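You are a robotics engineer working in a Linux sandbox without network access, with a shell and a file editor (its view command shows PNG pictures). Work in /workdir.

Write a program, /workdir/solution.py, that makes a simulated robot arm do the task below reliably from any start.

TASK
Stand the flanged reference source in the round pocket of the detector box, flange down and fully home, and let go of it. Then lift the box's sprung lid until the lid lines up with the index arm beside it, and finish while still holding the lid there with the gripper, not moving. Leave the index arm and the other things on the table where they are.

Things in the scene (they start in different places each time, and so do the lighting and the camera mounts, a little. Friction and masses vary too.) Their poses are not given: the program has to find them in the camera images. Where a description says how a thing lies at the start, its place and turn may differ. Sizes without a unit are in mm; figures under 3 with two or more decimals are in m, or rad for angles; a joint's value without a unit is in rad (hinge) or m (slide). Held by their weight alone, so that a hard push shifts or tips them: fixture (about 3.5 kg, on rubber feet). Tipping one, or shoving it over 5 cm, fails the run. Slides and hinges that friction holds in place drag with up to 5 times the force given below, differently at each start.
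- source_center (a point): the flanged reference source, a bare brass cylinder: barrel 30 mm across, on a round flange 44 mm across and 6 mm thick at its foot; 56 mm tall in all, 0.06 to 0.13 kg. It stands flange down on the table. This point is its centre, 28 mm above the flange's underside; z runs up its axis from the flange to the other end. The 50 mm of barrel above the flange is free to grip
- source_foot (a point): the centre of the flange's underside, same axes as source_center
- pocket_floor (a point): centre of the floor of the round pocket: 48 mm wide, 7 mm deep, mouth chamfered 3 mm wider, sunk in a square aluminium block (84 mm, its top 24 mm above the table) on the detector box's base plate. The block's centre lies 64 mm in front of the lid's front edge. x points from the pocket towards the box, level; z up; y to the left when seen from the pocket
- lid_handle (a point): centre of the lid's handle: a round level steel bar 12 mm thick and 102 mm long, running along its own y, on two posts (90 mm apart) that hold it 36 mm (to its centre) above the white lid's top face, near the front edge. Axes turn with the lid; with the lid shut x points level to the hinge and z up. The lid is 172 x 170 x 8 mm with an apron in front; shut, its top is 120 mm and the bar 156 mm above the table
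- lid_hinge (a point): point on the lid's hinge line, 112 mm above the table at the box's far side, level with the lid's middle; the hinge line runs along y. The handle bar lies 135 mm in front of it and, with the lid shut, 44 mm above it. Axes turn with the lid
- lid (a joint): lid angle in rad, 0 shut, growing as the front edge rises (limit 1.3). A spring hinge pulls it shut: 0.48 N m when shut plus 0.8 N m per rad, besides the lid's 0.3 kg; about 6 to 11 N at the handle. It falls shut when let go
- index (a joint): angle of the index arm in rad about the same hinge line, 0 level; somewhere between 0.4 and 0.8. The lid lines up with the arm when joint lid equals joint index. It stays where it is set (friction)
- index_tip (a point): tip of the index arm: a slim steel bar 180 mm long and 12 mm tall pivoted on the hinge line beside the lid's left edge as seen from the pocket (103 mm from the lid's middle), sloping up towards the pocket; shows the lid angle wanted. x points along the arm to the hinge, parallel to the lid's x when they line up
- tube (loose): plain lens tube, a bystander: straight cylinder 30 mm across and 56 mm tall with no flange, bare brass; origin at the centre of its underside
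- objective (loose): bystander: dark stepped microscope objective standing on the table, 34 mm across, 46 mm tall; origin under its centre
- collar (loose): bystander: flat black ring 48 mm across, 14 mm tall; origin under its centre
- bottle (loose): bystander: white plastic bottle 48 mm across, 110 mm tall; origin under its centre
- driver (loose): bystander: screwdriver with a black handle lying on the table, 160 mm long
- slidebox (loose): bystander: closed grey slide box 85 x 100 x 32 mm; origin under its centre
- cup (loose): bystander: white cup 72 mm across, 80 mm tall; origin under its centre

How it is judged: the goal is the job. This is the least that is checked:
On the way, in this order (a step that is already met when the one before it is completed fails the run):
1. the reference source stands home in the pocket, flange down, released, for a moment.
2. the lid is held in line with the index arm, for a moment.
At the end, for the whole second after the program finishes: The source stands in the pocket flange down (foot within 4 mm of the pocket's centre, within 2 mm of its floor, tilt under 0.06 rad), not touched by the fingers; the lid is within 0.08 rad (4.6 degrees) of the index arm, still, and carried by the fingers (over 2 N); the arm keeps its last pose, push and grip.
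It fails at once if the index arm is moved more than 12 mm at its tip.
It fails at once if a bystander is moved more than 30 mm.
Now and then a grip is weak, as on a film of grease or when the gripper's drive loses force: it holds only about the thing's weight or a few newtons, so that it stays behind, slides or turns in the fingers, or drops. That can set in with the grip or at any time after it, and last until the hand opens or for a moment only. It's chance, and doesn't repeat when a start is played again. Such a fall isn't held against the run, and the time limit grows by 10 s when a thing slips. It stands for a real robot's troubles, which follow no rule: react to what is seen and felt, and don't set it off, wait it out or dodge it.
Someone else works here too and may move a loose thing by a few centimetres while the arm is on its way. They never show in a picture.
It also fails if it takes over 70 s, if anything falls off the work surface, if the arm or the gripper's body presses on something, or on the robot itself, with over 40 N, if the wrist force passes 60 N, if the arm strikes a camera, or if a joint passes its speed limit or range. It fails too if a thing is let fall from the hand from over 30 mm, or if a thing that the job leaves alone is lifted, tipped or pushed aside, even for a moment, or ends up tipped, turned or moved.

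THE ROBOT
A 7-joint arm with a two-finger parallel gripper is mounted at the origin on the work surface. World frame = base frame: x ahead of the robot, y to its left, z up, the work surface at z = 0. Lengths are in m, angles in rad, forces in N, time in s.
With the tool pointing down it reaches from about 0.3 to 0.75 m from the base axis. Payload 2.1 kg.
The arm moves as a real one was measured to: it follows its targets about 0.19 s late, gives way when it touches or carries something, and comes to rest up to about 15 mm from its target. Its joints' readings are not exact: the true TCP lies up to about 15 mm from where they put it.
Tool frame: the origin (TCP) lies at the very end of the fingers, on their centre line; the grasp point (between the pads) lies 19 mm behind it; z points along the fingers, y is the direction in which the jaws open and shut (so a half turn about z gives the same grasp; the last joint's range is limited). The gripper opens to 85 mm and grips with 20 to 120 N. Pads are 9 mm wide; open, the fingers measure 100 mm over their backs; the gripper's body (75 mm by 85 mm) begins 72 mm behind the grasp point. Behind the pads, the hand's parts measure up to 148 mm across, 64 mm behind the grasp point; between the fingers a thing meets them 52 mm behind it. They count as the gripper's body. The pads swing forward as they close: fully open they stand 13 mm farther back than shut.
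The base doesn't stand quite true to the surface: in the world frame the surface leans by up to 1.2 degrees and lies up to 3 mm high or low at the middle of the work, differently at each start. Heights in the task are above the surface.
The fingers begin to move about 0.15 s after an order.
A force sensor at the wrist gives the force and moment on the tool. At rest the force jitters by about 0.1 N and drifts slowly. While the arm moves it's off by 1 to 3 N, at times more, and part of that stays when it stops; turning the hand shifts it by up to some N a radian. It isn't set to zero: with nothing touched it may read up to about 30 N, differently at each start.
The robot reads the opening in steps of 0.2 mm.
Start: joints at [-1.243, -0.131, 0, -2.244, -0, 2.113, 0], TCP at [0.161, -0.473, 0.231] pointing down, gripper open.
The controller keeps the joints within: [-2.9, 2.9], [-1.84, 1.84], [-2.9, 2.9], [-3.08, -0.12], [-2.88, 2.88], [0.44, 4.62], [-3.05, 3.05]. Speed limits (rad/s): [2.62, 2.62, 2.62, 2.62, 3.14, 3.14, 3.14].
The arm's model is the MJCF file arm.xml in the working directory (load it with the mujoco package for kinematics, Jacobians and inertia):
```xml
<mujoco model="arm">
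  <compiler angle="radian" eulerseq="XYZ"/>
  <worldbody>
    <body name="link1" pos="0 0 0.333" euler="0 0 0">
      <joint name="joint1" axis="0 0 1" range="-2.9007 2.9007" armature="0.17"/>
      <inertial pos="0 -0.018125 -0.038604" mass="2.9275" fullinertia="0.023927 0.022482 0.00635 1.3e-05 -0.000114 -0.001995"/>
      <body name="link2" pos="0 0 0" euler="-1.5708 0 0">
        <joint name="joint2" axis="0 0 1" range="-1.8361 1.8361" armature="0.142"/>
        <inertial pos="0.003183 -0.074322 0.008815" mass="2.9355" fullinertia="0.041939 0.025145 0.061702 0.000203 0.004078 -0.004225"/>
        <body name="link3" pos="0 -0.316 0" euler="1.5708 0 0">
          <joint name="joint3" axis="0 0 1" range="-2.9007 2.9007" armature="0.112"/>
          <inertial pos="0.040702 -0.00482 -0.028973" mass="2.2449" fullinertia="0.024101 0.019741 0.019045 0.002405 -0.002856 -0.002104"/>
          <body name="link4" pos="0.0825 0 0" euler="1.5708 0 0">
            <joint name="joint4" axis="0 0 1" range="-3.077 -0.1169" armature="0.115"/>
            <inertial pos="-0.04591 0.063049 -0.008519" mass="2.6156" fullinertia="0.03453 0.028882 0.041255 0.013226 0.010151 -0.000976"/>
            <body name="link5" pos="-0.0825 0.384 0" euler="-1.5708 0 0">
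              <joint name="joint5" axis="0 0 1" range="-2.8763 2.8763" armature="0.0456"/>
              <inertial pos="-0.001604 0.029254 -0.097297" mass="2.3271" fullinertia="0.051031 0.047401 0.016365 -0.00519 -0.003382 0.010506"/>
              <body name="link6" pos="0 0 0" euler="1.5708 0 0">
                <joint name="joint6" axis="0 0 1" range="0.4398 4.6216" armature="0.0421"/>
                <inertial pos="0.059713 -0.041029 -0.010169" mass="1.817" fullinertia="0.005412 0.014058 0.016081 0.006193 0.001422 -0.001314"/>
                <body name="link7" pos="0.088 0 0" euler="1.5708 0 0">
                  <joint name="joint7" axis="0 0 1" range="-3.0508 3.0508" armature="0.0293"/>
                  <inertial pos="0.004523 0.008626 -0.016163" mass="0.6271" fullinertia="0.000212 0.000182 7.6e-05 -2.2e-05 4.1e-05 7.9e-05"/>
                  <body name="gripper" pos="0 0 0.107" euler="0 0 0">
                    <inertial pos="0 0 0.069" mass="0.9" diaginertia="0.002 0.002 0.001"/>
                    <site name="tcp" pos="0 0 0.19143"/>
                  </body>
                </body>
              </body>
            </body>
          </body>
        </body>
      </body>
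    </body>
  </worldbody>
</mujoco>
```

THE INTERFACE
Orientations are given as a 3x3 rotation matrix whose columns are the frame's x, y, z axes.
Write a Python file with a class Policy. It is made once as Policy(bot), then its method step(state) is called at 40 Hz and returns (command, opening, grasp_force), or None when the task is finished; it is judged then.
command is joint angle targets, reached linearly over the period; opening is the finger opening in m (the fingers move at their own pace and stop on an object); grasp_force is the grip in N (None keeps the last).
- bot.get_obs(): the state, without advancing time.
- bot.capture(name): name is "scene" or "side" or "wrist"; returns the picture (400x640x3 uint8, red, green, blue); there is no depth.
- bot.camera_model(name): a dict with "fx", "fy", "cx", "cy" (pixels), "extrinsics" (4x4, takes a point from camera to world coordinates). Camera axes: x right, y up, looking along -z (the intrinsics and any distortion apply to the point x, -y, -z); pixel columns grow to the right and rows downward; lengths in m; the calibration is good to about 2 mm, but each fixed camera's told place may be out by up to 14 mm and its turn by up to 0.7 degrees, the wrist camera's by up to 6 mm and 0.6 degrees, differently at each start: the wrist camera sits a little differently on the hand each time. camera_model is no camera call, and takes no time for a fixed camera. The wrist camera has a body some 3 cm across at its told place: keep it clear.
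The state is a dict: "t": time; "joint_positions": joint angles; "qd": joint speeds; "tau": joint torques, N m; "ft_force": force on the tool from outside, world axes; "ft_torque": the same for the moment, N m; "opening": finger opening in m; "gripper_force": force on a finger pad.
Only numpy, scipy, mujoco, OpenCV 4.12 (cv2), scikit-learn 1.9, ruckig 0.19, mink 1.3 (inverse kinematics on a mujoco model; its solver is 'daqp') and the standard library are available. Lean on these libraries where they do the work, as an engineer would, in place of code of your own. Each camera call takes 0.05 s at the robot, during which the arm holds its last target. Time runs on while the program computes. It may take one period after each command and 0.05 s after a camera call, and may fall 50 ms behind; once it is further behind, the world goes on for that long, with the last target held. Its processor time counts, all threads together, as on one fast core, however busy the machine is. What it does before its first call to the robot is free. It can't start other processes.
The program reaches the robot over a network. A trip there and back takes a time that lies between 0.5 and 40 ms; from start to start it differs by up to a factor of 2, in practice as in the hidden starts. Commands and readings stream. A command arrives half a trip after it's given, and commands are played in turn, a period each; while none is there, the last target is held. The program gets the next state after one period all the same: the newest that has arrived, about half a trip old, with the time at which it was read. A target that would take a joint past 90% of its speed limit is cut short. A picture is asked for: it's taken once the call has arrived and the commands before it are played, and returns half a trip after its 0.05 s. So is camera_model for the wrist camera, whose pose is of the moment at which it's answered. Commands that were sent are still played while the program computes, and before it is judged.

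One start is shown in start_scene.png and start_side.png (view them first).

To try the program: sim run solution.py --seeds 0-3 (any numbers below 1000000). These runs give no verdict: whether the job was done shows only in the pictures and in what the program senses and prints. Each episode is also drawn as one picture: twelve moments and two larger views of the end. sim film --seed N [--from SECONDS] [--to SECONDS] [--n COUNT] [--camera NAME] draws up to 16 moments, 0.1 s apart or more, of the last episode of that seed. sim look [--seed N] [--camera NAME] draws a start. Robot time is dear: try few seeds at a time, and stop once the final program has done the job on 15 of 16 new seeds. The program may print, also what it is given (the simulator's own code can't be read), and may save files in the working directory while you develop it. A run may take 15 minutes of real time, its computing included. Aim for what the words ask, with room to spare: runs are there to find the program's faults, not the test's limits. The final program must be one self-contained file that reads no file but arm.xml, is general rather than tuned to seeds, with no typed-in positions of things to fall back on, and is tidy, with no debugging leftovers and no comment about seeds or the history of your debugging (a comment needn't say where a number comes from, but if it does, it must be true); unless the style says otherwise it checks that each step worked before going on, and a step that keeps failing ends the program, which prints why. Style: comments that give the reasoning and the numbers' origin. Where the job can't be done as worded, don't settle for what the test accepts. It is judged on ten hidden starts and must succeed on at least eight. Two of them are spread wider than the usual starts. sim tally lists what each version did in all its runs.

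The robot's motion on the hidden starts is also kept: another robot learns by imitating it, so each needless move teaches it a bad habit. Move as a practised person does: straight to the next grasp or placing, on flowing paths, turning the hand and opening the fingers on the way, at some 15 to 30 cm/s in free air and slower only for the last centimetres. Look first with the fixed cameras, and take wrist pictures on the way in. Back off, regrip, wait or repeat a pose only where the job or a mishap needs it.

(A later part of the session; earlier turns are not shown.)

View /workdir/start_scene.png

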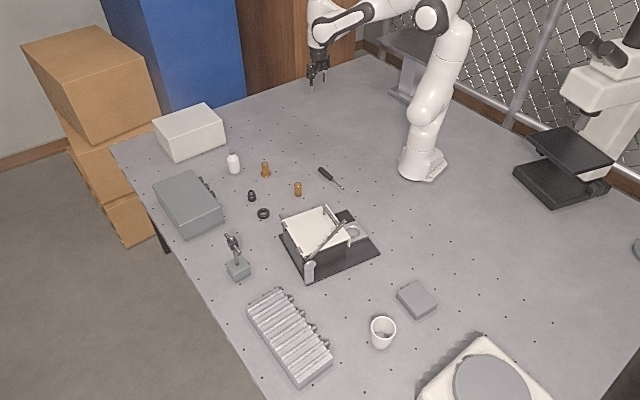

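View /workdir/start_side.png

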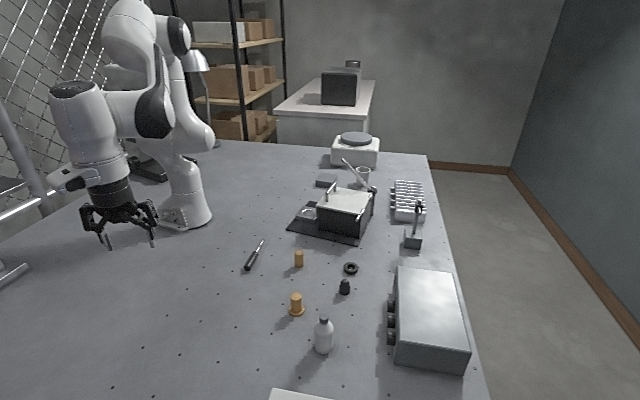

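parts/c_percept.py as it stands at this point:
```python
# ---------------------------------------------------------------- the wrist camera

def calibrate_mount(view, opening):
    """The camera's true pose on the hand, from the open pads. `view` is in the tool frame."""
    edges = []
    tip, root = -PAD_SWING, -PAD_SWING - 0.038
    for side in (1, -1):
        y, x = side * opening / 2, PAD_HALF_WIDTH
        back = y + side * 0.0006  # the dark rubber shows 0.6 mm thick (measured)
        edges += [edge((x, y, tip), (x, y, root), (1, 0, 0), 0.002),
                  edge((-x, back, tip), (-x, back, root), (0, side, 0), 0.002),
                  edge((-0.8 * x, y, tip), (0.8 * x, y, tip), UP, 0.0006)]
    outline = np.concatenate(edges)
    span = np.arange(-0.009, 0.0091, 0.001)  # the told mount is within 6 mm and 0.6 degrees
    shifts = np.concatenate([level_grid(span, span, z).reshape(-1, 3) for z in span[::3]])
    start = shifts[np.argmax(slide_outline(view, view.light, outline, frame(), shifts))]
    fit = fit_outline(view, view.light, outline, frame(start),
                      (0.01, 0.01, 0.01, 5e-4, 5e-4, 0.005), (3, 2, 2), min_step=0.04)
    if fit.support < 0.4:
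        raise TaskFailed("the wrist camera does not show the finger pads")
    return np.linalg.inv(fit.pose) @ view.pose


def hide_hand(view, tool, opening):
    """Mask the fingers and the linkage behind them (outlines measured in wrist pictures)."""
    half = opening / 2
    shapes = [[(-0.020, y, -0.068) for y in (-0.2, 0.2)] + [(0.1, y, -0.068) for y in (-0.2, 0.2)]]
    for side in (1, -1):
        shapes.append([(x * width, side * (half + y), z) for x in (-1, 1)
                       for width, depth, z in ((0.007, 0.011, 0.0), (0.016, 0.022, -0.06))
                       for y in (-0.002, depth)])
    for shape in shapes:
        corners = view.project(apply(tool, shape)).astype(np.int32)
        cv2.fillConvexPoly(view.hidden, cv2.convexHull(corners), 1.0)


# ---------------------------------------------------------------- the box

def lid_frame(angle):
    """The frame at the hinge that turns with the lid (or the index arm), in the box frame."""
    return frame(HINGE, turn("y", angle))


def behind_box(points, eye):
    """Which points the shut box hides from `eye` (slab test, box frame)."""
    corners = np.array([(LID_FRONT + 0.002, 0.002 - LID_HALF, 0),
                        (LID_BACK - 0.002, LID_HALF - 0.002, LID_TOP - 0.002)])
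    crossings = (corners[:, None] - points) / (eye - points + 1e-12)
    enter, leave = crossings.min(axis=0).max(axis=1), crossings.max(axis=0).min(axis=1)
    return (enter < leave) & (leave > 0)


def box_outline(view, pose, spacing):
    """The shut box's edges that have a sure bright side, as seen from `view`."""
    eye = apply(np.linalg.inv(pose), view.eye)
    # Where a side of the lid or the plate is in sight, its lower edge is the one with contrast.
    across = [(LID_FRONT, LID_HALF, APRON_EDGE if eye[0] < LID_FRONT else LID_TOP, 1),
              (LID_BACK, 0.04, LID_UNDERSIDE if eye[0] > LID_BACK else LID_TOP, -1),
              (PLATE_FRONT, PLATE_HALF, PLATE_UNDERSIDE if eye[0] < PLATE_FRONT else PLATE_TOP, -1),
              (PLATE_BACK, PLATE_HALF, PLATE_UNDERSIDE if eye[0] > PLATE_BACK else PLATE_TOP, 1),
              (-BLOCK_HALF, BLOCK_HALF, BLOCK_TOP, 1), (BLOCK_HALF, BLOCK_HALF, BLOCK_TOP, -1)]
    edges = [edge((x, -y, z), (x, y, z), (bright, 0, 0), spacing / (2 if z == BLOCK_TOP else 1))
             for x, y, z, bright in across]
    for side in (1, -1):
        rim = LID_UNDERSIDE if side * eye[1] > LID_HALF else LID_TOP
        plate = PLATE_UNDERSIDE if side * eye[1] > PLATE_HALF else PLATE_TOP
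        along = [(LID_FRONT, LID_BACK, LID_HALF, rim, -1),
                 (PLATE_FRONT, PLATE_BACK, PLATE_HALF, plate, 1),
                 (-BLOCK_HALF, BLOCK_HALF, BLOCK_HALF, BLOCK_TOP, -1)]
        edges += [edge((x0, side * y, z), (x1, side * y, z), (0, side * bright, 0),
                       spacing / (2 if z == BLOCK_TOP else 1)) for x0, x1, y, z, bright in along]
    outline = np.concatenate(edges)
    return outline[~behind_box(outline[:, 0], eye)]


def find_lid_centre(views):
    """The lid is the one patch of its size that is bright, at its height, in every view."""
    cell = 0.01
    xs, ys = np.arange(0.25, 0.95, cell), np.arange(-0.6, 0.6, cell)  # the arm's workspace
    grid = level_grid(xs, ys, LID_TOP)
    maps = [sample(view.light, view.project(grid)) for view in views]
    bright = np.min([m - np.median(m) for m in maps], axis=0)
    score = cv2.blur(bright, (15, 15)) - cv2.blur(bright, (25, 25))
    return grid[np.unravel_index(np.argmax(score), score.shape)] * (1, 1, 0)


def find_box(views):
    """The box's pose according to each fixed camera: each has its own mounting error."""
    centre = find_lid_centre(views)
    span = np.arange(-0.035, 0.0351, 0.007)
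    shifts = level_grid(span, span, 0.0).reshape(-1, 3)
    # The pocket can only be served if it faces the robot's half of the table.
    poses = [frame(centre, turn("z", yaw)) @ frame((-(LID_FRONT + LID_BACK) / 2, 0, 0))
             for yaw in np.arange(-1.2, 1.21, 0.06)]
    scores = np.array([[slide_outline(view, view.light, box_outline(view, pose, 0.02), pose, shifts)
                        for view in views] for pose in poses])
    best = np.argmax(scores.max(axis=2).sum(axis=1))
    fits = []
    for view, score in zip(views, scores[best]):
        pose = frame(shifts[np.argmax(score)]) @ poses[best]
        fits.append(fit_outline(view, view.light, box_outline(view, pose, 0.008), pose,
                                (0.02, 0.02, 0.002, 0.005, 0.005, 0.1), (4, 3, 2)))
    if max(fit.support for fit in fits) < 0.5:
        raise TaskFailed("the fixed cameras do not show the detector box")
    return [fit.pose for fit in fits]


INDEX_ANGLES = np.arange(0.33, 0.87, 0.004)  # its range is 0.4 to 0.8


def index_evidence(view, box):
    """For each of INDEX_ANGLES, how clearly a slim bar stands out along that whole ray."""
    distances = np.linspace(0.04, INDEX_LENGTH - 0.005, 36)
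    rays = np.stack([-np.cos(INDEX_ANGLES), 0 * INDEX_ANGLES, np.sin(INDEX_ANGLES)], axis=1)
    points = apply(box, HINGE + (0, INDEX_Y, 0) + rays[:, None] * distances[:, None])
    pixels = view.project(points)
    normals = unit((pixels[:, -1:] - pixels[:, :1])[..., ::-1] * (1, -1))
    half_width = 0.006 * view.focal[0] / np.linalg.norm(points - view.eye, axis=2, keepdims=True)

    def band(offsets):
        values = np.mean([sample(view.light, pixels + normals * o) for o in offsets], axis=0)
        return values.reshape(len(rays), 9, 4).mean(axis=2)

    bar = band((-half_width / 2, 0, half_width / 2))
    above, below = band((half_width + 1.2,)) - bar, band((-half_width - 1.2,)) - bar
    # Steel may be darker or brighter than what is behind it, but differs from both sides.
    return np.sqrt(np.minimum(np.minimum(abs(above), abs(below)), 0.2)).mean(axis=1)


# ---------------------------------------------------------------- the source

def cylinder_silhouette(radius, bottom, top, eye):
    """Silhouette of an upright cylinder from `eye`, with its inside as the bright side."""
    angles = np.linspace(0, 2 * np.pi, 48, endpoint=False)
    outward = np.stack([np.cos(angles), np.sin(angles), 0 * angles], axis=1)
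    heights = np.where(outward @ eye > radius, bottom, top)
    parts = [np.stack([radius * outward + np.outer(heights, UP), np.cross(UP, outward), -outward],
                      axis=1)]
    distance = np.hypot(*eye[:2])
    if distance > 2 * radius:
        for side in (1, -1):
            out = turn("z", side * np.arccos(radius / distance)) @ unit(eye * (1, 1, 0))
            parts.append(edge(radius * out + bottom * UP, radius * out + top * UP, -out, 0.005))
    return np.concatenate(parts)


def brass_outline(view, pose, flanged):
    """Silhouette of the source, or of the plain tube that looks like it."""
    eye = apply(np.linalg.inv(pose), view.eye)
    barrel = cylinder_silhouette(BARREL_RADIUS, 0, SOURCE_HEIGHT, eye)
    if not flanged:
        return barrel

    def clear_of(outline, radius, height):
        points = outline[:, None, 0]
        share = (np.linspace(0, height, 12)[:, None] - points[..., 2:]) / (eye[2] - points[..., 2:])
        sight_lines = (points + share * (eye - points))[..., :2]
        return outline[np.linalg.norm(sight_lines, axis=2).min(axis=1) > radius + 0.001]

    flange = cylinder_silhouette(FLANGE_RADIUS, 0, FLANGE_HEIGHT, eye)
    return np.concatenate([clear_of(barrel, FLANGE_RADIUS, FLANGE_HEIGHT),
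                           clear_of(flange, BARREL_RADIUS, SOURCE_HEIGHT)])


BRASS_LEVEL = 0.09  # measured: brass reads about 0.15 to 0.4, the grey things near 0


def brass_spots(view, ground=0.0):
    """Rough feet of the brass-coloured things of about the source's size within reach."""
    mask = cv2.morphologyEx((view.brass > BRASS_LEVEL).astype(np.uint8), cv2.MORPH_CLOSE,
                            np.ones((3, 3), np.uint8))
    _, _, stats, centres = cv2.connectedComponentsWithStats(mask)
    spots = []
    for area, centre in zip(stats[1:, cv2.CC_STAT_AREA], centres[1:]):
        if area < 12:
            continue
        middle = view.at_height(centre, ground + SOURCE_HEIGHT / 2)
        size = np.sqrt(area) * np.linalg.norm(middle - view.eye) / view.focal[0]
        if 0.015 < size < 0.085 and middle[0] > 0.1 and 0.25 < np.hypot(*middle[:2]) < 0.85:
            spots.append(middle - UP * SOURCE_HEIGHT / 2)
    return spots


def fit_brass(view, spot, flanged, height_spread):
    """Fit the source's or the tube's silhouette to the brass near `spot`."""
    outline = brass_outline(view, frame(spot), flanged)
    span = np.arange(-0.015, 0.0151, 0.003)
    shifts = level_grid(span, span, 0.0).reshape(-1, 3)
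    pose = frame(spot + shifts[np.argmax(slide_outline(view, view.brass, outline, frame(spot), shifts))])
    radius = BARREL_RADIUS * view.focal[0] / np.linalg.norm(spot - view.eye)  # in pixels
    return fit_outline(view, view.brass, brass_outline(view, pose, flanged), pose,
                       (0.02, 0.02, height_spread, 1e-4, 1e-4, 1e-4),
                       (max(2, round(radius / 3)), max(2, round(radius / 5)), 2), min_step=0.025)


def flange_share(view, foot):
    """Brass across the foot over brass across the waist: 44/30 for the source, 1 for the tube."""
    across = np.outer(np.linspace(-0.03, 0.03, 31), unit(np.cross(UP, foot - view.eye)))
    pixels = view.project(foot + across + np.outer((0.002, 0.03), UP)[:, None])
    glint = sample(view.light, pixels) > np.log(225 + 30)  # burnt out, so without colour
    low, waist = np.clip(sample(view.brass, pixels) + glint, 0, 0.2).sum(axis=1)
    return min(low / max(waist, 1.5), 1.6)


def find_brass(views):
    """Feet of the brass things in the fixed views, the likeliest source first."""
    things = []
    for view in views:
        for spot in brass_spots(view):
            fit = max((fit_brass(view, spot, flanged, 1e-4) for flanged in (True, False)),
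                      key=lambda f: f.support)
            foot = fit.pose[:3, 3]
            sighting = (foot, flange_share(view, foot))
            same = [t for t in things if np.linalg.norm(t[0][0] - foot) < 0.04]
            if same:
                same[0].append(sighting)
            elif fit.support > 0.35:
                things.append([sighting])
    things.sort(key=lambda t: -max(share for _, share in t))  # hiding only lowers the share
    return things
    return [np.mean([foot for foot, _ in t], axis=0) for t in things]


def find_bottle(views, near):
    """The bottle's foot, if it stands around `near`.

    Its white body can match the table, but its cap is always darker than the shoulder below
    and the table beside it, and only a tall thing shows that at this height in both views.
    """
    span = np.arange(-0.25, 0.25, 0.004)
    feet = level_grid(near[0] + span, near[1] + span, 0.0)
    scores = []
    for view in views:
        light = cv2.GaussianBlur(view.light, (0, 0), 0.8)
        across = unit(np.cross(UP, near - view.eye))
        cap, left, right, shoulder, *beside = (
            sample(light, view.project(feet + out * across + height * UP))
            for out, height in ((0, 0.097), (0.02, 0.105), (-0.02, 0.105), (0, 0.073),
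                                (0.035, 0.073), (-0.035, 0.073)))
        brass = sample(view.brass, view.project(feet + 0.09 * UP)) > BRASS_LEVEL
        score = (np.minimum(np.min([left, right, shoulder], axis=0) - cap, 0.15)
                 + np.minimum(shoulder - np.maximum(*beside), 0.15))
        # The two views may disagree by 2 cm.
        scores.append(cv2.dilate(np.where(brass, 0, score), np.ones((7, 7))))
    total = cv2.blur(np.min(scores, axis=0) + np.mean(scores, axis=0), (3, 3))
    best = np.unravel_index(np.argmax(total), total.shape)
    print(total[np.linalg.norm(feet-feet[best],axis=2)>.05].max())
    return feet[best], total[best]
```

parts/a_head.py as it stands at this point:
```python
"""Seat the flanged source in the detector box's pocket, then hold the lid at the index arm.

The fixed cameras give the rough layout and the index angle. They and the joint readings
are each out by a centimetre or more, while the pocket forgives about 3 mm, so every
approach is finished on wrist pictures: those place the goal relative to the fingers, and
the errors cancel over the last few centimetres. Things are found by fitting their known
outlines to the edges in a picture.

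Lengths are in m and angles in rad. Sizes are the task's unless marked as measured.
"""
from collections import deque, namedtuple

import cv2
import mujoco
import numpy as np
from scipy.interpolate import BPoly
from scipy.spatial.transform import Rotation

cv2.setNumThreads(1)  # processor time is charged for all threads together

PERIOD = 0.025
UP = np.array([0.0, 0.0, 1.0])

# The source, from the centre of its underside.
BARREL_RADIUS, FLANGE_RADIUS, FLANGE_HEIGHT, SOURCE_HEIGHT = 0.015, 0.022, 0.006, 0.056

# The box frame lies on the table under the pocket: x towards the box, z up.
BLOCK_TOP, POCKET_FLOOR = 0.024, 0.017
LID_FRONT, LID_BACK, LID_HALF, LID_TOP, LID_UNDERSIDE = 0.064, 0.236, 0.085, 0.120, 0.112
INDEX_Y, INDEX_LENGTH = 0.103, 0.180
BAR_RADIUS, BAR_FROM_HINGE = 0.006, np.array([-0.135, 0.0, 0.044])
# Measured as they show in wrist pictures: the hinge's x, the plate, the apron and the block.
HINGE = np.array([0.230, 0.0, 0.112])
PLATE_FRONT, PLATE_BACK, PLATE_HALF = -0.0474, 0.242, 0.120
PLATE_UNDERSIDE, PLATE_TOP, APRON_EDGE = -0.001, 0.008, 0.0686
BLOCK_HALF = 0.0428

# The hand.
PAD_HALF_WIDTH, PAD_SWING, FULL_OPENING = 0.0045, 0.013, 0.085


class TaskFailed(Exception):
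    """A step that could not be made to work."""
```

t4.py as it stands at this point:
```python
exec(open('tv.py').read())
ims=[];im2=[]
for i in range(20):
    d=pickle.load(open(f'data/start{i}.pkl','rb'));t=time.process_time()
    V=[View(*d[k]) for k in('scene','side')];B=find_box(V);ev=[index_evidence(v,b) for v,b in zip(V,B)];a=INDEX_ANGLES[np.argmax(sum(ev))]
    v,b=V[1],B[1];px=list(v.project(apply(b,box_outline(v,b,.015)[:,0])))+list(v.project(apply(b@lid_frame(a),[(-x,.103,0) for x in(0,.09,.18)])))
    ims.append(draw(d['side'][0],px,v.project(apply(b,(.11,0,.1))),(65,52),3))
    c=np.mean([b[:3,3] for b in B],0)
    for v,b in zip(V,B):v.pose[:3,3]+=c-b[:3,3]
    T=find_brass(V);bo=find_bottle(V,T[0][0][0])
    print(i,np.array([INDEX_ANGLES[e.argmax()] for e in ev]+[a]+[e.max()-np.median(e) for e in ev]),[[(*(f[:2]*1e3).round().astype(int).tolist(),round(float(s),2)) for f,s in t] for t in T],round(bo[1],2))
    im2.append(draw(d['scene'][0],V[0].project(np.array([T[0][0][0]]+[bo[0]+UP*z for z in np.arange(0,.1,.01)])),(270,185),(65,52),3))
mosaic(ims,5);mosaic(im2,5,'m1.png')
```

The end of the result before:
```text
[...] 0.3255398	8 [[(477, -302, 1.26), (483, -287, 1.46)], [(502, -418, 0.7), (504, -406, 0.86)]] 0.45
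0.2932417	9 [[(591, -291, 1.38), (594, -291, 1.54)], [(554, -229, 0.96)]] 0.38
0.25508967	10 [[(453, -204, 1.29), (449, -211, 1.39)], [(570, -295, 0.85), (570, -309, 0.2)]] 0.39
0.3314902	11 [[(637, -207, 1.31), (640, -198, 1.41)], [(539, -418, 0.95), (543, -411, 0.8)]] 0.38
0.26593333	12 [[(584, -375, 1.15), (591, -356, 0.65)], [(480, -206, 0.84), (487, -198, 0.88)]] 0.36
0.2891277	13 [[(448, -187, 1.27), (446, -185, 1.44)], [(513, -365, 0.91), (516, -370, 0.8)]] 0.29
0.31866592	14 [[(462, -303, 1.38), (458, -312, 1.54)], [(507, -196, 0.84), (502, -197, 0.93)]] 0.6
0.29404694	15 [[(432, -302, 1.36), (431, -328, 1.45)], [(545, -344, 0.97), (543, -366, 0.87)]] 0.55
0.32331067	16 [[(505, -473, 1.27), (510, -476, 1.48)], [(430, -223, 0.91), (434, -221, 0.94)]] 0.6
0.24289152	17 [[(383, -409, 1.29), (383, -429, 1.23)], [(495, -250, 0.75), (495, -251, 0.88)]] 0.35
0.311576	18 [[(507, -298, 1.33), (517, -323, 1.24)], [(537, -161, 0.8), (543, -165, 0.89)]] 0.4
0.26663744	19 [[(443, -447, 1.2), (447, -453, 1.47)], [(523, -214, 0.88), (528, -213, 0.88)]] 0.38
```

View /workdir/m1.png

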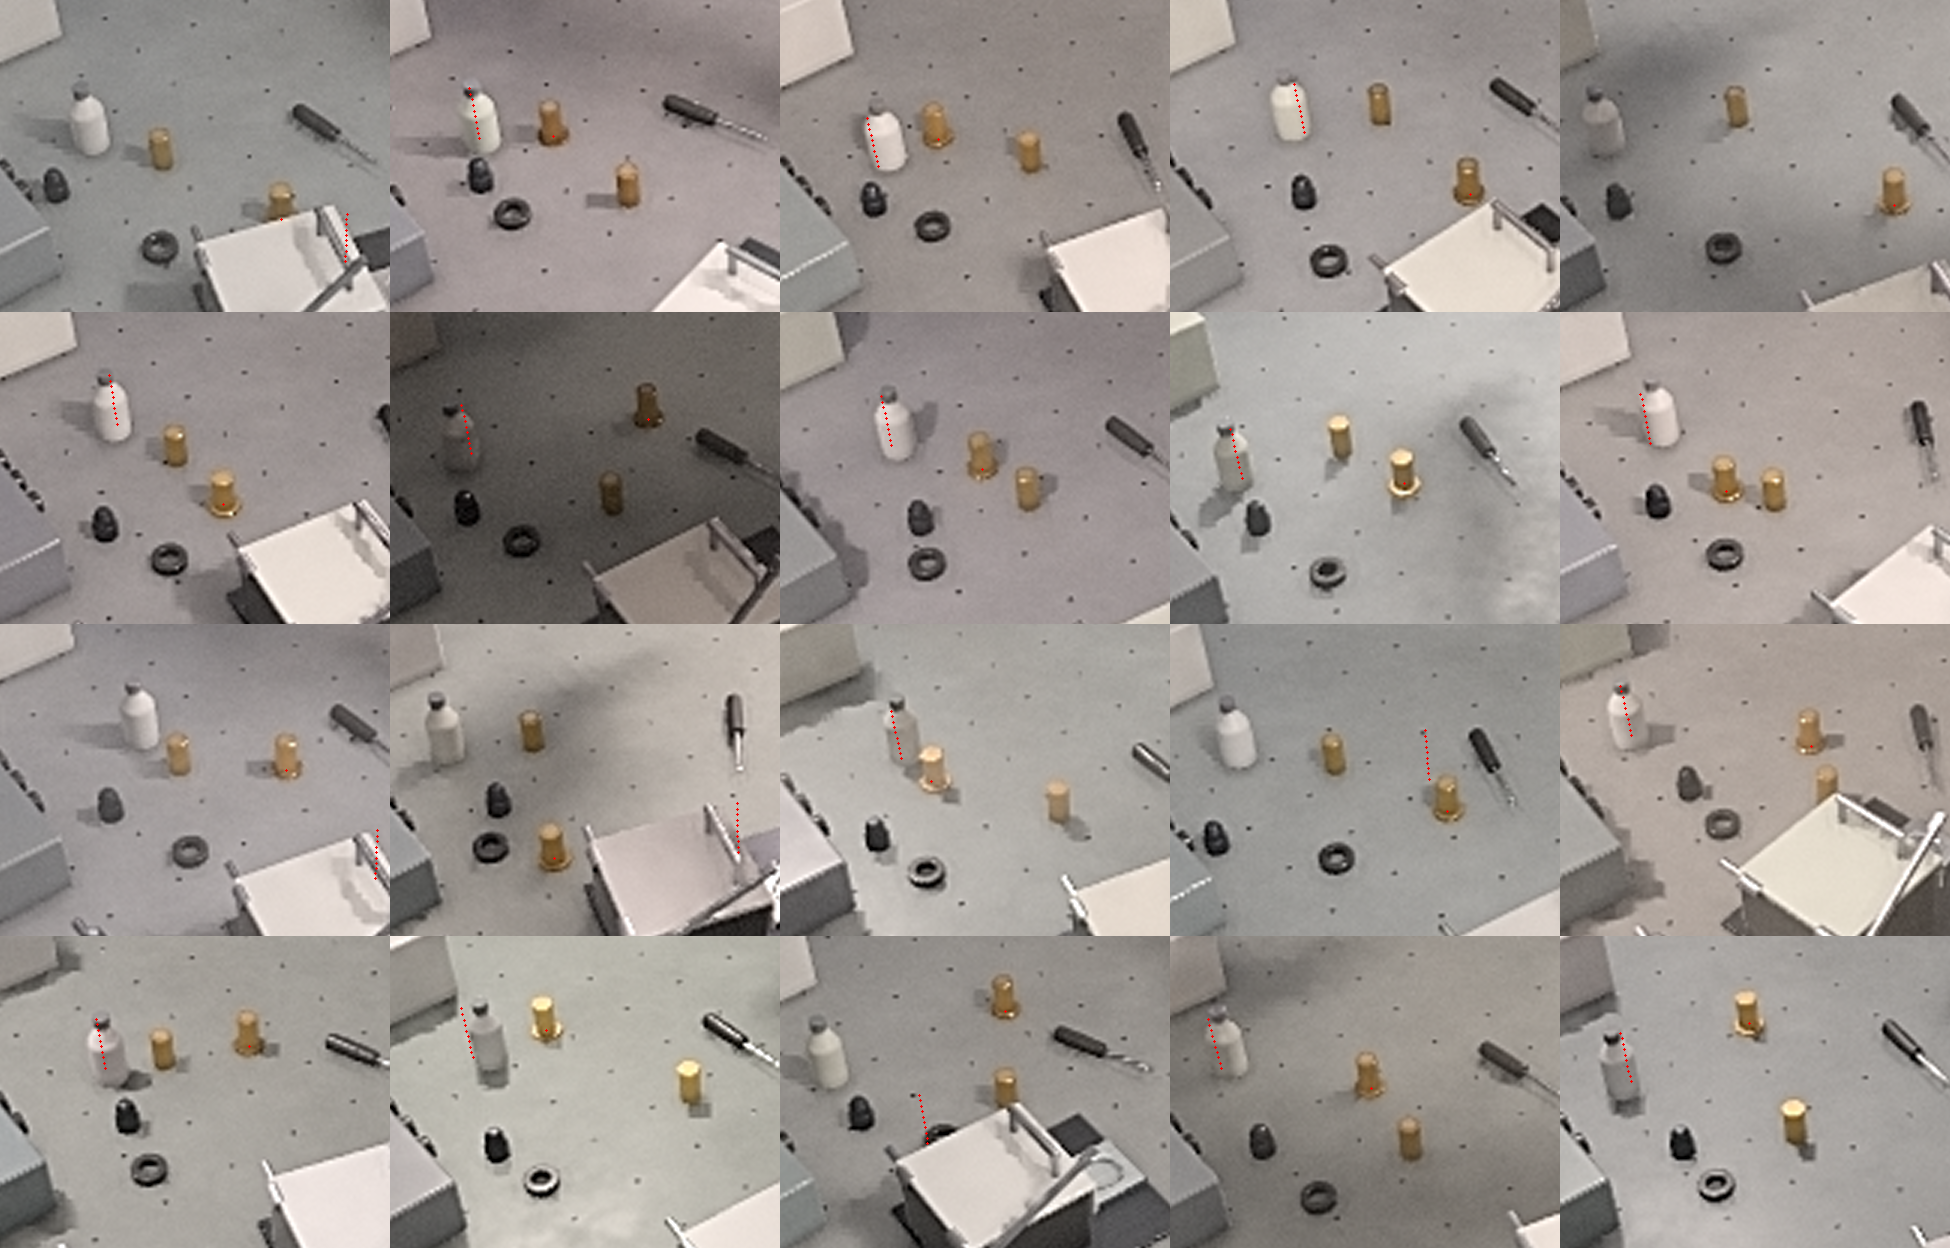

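```bash
cd /workdir; python - <<'E'
s=open('parts/c_percept.py').read()
s=s[:s.index('def find_brass(')]+'''def find_brass(views):
    """Feet of the brass things in the fixed views, the likeliest source first."""
    things = []
    for view in views:
        for spot in brass_spots(view):
            fits = [fit_brass(view, spot, flanged, 1e-4) for flanged in (True, False)]
            best = max(fits, key=lambda fit: fit.support)
            sighting = best.pose[:3, 3], max(flange_share(view, fit.pose[:3, 3]) for fit in fits)
            same = [t for t in things if np.linalg.norm(t[0][0] - sighting[0]) < 0.04]
            if same:
                same[0].append(sighting)
            elif best.support > 0.35:
                things.append([sighting])
    things.sort(key=lambda t: -max(share for _, share in t))  # hiding only lowers the share
    return [np.mean([foot for foot, _ in t], axis=0) for t in things]


def find_bottle(views, box):
    """The bottle's foot: it is the one bystander tall enough to meet the hand's linkage.

    Its white body can match the table, but its cap is darker than the shoulder below and
    the table beside it, and only a tall thing shows that at this height in both views.
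    """
    feet = level_grid(np.arange(0.3, 0.76, 0.004), np.arange(-0.58, 0.3, 0.004), 0.0)
    scores = []
    for view in views:
        light = cv2.GaussianBlur(view.light, (0, 0), 1.0)
        across = unit(np.cross(UP, feet - view.eye))
        cap, left, right, shoulder, *beside = (
            sample(light, view.project(feet + out * across + height * UP))
            for out, height in ((0, 0.097), (0.02, 0.105), (-0.02, 0.105), (0, 0.073),
                                (0.035, 0.073), (-0.035, 0.073)))
        score = (np.minimum(np.min([left, right, shoulder], axis=0) - cap, 0.15)
                 + np.minimum(shoulder - np.maximum(*beside), 0.15)
                 + np.minimum(shoulder - cap, 0.5) / 2)
        scores.append(score * (sample(view.brass, view.project(feet + 0.09 * UP)) < BRASS_LEVEL))
    nearby = [cv2.dilate(score, np.ones((9, 9))) for score in scores]  # the views differ by cm
    total = (np.min(nearby, axis=0) + np.mean(nearby, axis=0)) * (box_clearance(box, feet) > 0.07)
    foot = feet[np.unravel_index(np.argmax(total), total.shape)]
    close = np.linalg.norm(feet - foot, axis=2) < 0.025
    return np.mean([feet[close][np.argmax(score[close])] for score in scores], axis=0)


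'''
s=s.replace('''def behind_box''','''def box_clearance(box, points):
    """Level distance of points from the box's body."""
    local = apply(np.linalg.inv(box), points)[..., :2]
    nearest = np.clip(local, (LID_FRONT, -LID_HALF), (LID_BACK, LID_HALF))
    return np.linalg.norm(local - nearest, axis=-1)


def behind_box''')
open('parts/c_percept.py','w').write(s)
s=open('parts/a_head.py').read()
s=s.replace("import mujoco\nimport numpy as np\nfrom scipy.interpolate import BPoly","import mink\nimport mujoco\nimport numpy as np\nimport ruckig\nfrom scipy.interpolate import CubicHermiteSpline")
open('parts/a_head.py','w').write(s)
E
cat > parts/d_motion.py <<'E'
# ---------------------------------------------------------------- motion

def hand_pose(position, yaw, lean=(0, 0, 0)):
    """Hand coordinates that can be added: TCP, yaw, and a level rotation vector for the lean."""
    return np.array([*position, yaw, lean[0], lean[1]])


def hand_frame(pose):
    lean = Rotation.from_rotvec([pose[4], pose[5], 0]).as_matrix()
    return frame(pose[:3], lean @ pointing_down(pose[3]))


class Stroke:
    """A jerk-limited displacement `path(0..1)`. Overlapping strokes add up to a flowing move."""

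    def __init__(self, path, speed):
        self.path, self.elapsed = path, 0.0
        whole = path(1.0)
        self.length = max(np.linalg.norm(whole[:3]), 0.18 * np.linalg.norm(whole[3:]), 1e-5)
        limits = ruckig.InputParameter(1)
        limits.current_position, limits.target_position = [0.0], [self.length]
        limits.max_velocity, limits.max_acceleration, limits.max_jerk = [speed], [0.8], [5.0]
        self.profile = ruckig.Trajectory(1)
        ruckig.Ruckig(1).calculate(limits, self.profile)

    @property
    def time_left(self):
        return self.profile.duration - self.elapsed

    def offset(self):
        done = self.profile.at_time(min(self.elapsed, self.profile.duration))[0][0]
        return self.path(done / self.length)


class Arm:
    """Turns strokes into joint targets that make up for the arm's softness and friction."""

    # The servo, fitted to logged torques: springs and dampers on the joints and at the tool
    # flange, dry friction, and the time from a reading to the effect of its command.
    JOINT_SPRING = np.diag([40.0, 30, 50, 25, 35, 25, 10])
    JOINT_DAMPER = np.diag([4.0, 6, 5, 5, 3, 2, 1])
    FLANGE_SPRING = np.diag([400.0] * 3 + [15] * 3)
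    FLANGE_DAMPER = np.diag([37.0] * 3 + [2] * 3)
    FRICTION = np.array([0.5, 0.95, 0.45, 0.9, 1.15, 0.62, 0.39])
    DELAY = 0.107

    def __init__(self):
        self.model = mujoco.MjModel.from_xml_path("arm.xml")
        self.scratch = mujoco.MjData(self.model)
        self.plan = mink.Configuration(self.model)
        self.reach = mink.FrameTask("tcp", "site", position_cost=1.0, orientation_cost=0.3)
        # The spare freedom goes to keeping the elbow upright (joint 3 near zero).
        self.posture = mink.PostureTask(self.model, cost=[0, 0, 0.003, 0, 0, 0, 0], gain=0.05)
        self.posture.set_target(np.zeros(7))
        self.limits = [mink.ConfigurationLimit(self.model, min_distance_from_limits=0.05)]
        self.strokes, self.history = [], deque(maxlen=12)
        self.origin = self.reference = None
        self.velocity, self.trim = np.zeros(7), np.zeros(6)
        self.error = np.zeros(6)
        self.free = np.eye(6)  # the directions in which nothing holds the hand
        self.effort = np.zeros(3)  # the force the hand is expected to exert

    def tool(self, joints):
        self.scratch.qpos[:] = joints
        mujoco.mj_kinematics(self.model, self.scratch)
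        site = self.scratch.site("tcp")
        return frame(site.xpos, site.xmat.reshape(3, 3))

    def start(self, state):
        self.plan.update(np.array(state["joint_positions"]))
        tool = self.tool(state["joint_positions"])
        self.origin = self.reference = hand_pose(tool[:3, 3], yaw_of(tool))
        self.history.append((state["t"] - PERIOD, self.origin))

    @property
    def goal(self):
        return self.origin + sum(stroke.path(1.0) for stroke in self.strokes)

    @property
    def time_left(self):
        return max((stroke.time_left for stroke in self.strokes), default=0.0)

    def follow(self, path, speed):
        self.strokes.append(Stroke(path, speed))
        return self.strokes[-1]

    def move(self, goal, speed):
        """Bend the motion under way so that it ends at `goal`."""
        change = goal - self.goal
        return self.follow(lambda share: share * change, speed)

    def shift(self, displacement, speed):
        return self.move(self.goal + hand_pose(displacement, 0), speed)

    def halt(self):
        self.origin, self.strokes = self.reference, []

    def command(self, state):
        # Strokes run on through a picture, so that the hand doesn't hesitate for it.
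        step = np.clip(state["t"] - self.history[-1][0], PERIOD, 4 * PERIOD)
        for stroke in self.strokes:
            stroke.elapsed += step
        self.reference = self.origin + sum(stroke.offset() for stroke in self.strokes)
        self.origin = self.origin + sum(s.offset() for s in self.strokes if s.time_left <= 0)
        self.strokes = [stroke for stroke in self.strokes if stroke.time_left > 0]
        self.history.append((state["t"], self.reference))

        before = self.plan.q
        self.reach.set_target(mink.SE3.from_matrix(hand_frame(self.reference)))
        for _ in range(2):
            self.plan.integrate_inplace(mink.solve_ik(self.plan, [self.reach, self.posture], 1.0,
                                                      "daqp", 1e-6, limits=self.limits), 1.0)
        velocity = (self.plan.q - before) / step
        acceleration = np.clip((velocity - self.velocity) / step, -5, 5)
        self.velocity = velocity
        return self.compensated(state, acceleration, step)

    def compensated(self, state, acceleration, step):
        """The target that pulls the servo's springs just enough to follow the plan."""
        times, poses = zip(*self.history)
        due = hand_frame([np.interp(state["t"] - self.DELAY, times, c) for c in np.transpose(poses)])
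        tool = self.tool(state["joint_positions"])
        self.error = np.append(due[:3, 3] - tool[:3, 3],
                               Rotation.from_matrix(due[:3, :3] @ tool[:3, :3].T).as_rotvec())
        bound = np.repeat([0.015, 0.05], 3)  # the arm rests within 15 mm of its target
        error = np.clip(self.free @ self.error, -bound, bound)
        self.trim = np.clip(self.trim + KI * PERIOD * error, -bound, bound)

        data, tcp, flange = self.plan.data, np.zeros((6, 7)), np.zeros((6, 7))
        mujoco.mj_jacSite(self.model, data, tcp[:3], tcp[3:], self.model.site("tcp").id)
        mujoco.mj_jacBody(self.model, data, flange[:3], flange[3:], self.model.body("gripper").id)
        inertial = np.zeros(7)
        mujoco.mj_forward(self.model, data)
        mujoco.mj_mulM(self.model, data, inertial, acceleration)
        torque = (inertial + (self.JOINT_DAMPER + flange.T @ self.FLANGE_DAMPER @ flange) @ self.velocity
                  + self.FRICTION * np.tanh(self.velocity / VS) + tcp[:3].T @ self.effort)
        spring = self.JOINT_SPRING + flange.T @ self.FLANGE_SPRING @ flange
        target = (self.plan.q + np.linalg.solve(spring, torque)
                  + np.linalg.pinv(tcp, 1e-2) @ (self.trim + KP * error))
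        return np.clip(target, *(self.model.jnt_range + (0.03, -0.03)).T)


E
cat > t8.py <<'E'
exec(open('tv.py').read());exec(open('parts/d_motion.py').read())
def run(delay,fs):
    m=mujoco.MjModel.from_xml_path('arm.xml');m.opt.gravity[:]=0;m.opt.timestep=.00125;m.dof_frictionloss[:]=Arm.FRICTION*fs;m.dof_solimp[:,:2]=.999;m.dof_solref[:,0]=.004;d=mujoco.MjData(m)
    d.qpos[:]=[-1.243,-.131,0,-2.244,0,2.113,0];a=Arm();st=lambda:dict(t=d.time,joint_positions=d.qpos.copy());a.start(st());T=[-1];C=[d.qpos.copy()];out=[]
    def adv(t):
        for _ in range(round(t/.00125)):
            mujoco.mj_step1(m,d);J=np.zeros((6,7));mujoco.mj_jacBody(m,d,J[:3],J[3:],8);cc=np.array(C[-20:]);c=np.array([np.interp(d.time-delay,T[-20:],k) for k in cc.T])
            d.qfrc_applied[:]=(a.JOINT_SPRING+J.T@a.FLANGE_SPRING@J)@(c-d.qpos)-(a.JOINT_DAMPER+J.T@a.FLANGE_DAMPER@J)@d.qvel;mujoco.mj_step2(m,d)
    mx=[0]
    def until(f):
        while not f():
            c=a.command(st());T.extend([d.time-.0249,d.time]);C.extend([C[-1],c]);adv(.025);mx[0]=max(mx[0],np.linalg.norm(a.error[:3]))
    for p,y in(((.55,-.3),-.2),((.45,.1),.2),((.4,-.4),-1),((.42,.2),-.3)):
        s=a.move(hand_pose((*p,.13),y),.28);until(lambda:s.time_left<.4);adv(.065)
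        s=a.shift((.005,-.008,-.06),.2);until(lambda:s.time_left<.25);adv(.065)
        s=a.shift((-.002,.001,-.04),.08);until(lambda:s.time_left<=.1);out.append(np.linalg.norm(a.error[:3]));t=d.time;until(lambda:d.time>t+.3);out.append(np.linalg.norm(a.error[:3]))
        s=a.shift((0,0,.1),.25);until(lambda:s.time_left<.4)
    return np.r_[out,mx]*1e3
for KI,KP,VS in((0,0,.01),(3,0,.01),(3,.6,.01),(4,1,.01),(3,1,.03),(2,1,.004),(4,1.5,.01)):
    print(KI,KP,VS,run(.107,1),run(.12,np.array([1.3,.8,1.3,1.2,1.1,.9,1])))
E
python t8.py
sed -i 's/bo=find_bottle(V,T\[0\]\[0\]\[0\])/bo=[find_bottle(V,B[0])]/; /^    print(i/d; s/T\[0\]\[0\]\[0\]/T[0]/' t4.py; python t4.py
```

View /workdir/m1.png

```text
0 0 0.01 [0.47 1.26 0.24 1.11 0.24 1.18 0.26 1.1  3.32] [1.67 2.28 1.53 2.21 1.53 2.22 1.53 2.22 5.78]
3 0 0.01 [0.81 1.04 0.93 0.7  0.64 1.02 0.83 0.88 5.44] [0.85 1.67 0.7  1.03 0.72 1.75 0.5  1.93 7.59]
3 0.6 0.01 [0.92 2.6  0.96 2.73 0.76 2.53 0.78 2.8  4.93] [2.37 4.06 2.23 4.11 1.93 3.61 2.2  3.69 6.33]
4 1 0.01 [2.71 1.85 1.57 2.37 1.97 2.43 2.02 3.26 7.77] [ 3.18  4.46  3.4   3.19  3.71  5.68  3.08  6.08 16.02]
3 1 0.03 [1.73 1.39 1.69 1.47 1.35 1.84 1.17 2.44 6.01] [ 2.    3.16  2.07  2.06  3.17  5.49  2.1   5.24 12.15]
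2 1 0.004 [1.75 1.56 1.97 1.61 1.78 1.98 2.23 2.05 5.15] [1.51 2.72 1.51 3.49 1.12 3.63 1.3  4.43 8.35]
4 1.5 0.01 [11.77 15.05 25.28 25.38 34.21 32.83 12.84 11.73 42.24] [31.48 31.3  20.42 19.25 21.36 25.74 33.11 27.4  47.26]
```

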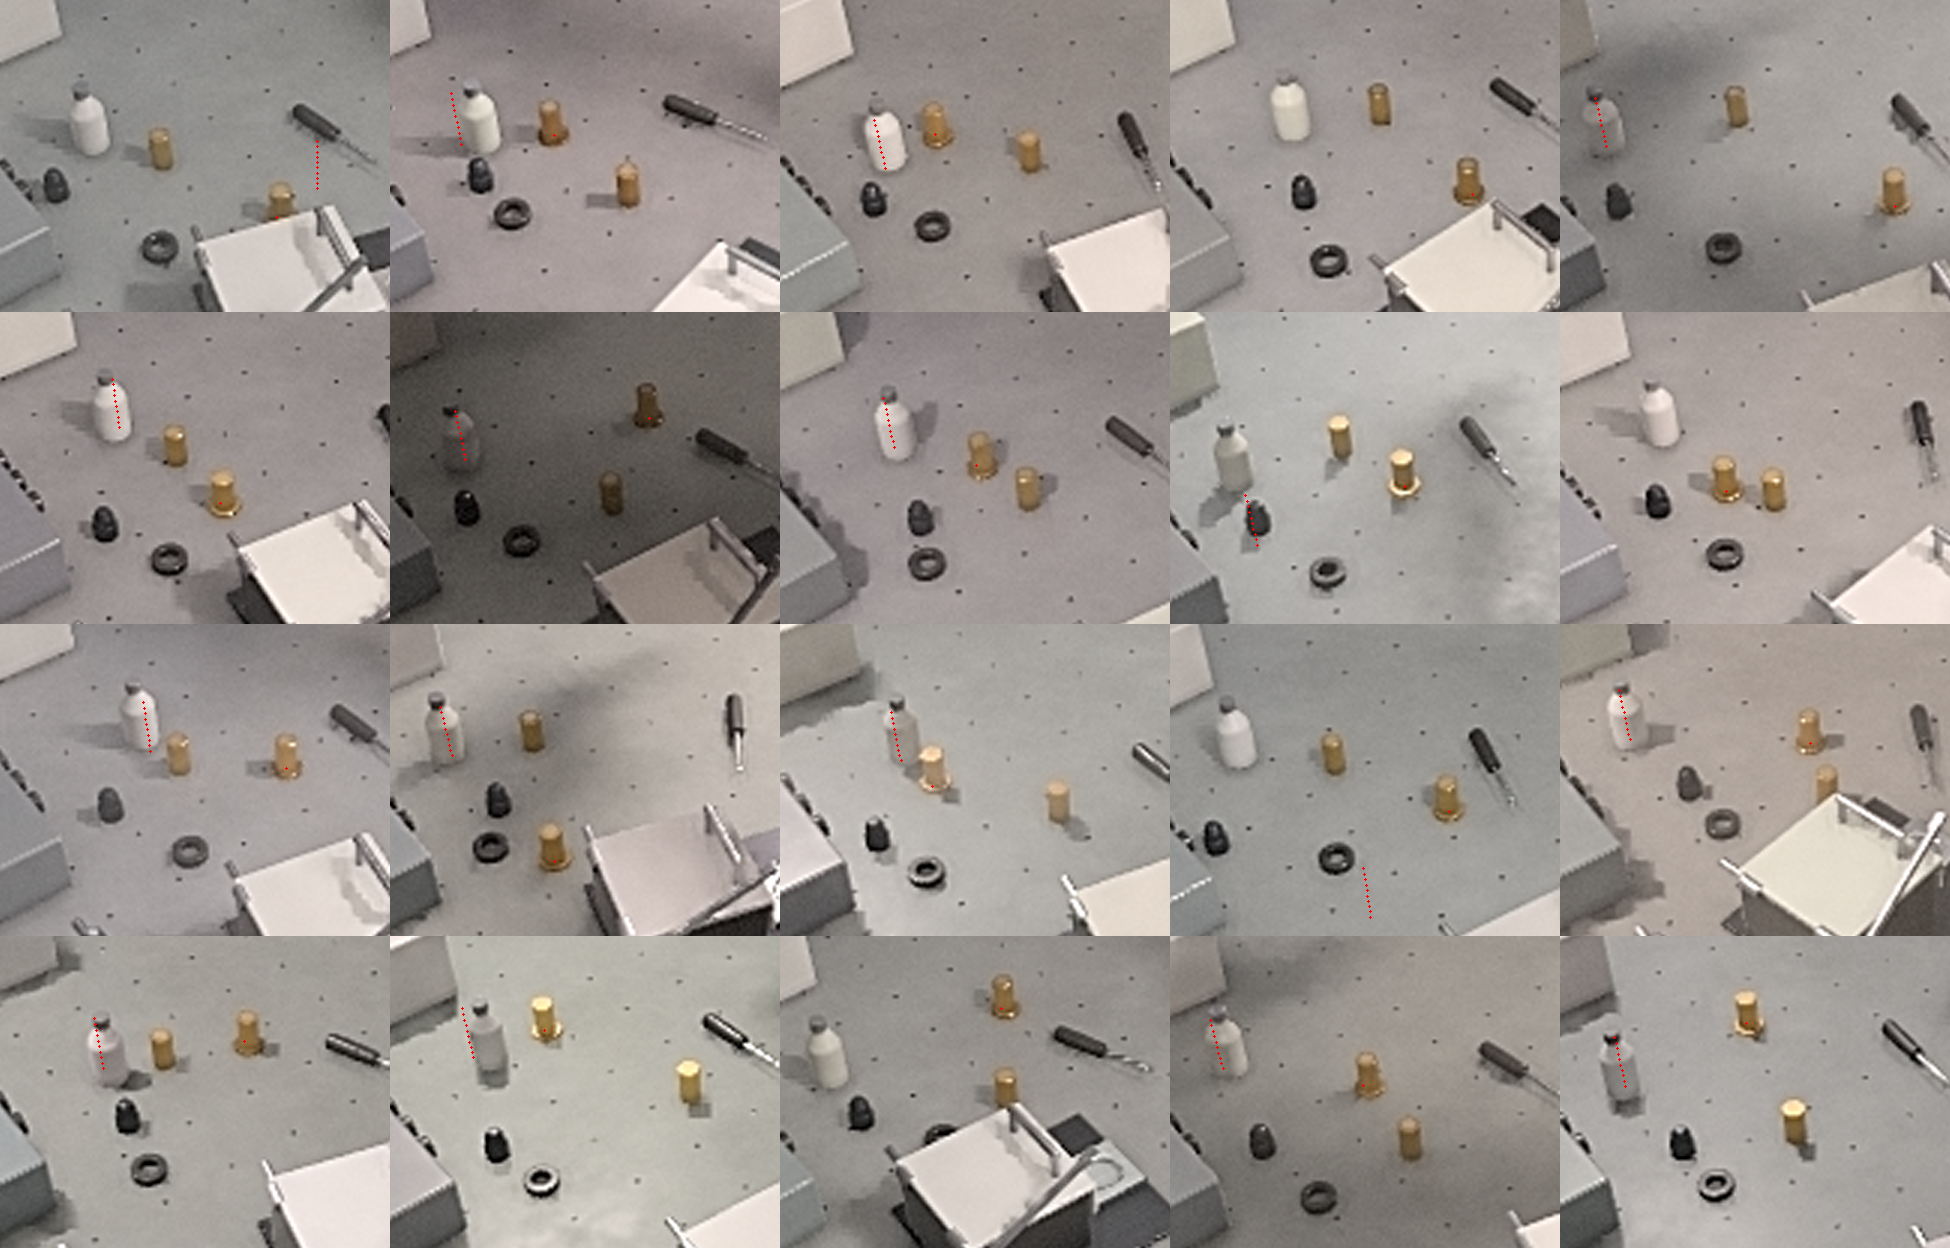

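```bash
cd /workdir; python - <<'E'
s=open('parts/c_percept.py').read()
a=s.index("        light = cv2.GaussianBlur(view.light, (0, 0), 1.0)");b=s.index("    nearby = [cv2")
s=s[:a]+'''        coarse = cv2.medianBlur(np.ascontiguousarray(view.light[4::8, 4::8]), 5)
        light = cv2.GaussianBlur(view.light, (0, 0), 1.0) - cv2.resize(coarse, None, fx=8, fy=8)
        across = unit(np.cross(UP, feet - view.eye))
        cap, shoulder, body, *beside = (
            sample(light, view.project(feet + out * across + height * UP))
            for out, height in ((0, 0.099), (0, 0.072), (0, 0.04), (0.024, 0.102), (-0.024, 0.102),
                                (0.036, 0.07), (-0.036, 0.07), (0, 0.135)))
        score = (np.minimum(shoulder - cap, 0.35) + 1.5 * np.minimum(shoulder, 0.2)
                 + np.minimum(body, 0.15) / 2 - 1.5 * np.mean(np.abs(beside), axis=0))
        scores.append(score * (sample(view.brass, view.project(feet + 0.06 * UP)) < BRASS_LEVEL))
'''+s[b:]
s=s.replace('''Its white body can match the table, but its cap is darker than the shoulder below and
    the table beside it, and only a tall thing shows that at this height in both views.''','''Its sides can match the table, so the cue is a dark cap on a bright shoulder with plain
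    table around it. Only a tall thing shows that at the same place in both views.''')
open('parts/c_percept.py','w').write(s)
s=open('parts/d_motion.py').read()
s=s.replace("KI * PERIOD","2.0 * PERIOD").replace("/ VS","/ 0.01").replace("(self.trim + KP * error)","self.trim").replace("acceleration, step)","acceleration)")
open('parts/d_motion.py','w').write(s)
E
python t4.py
```

View /workdir/m1.png

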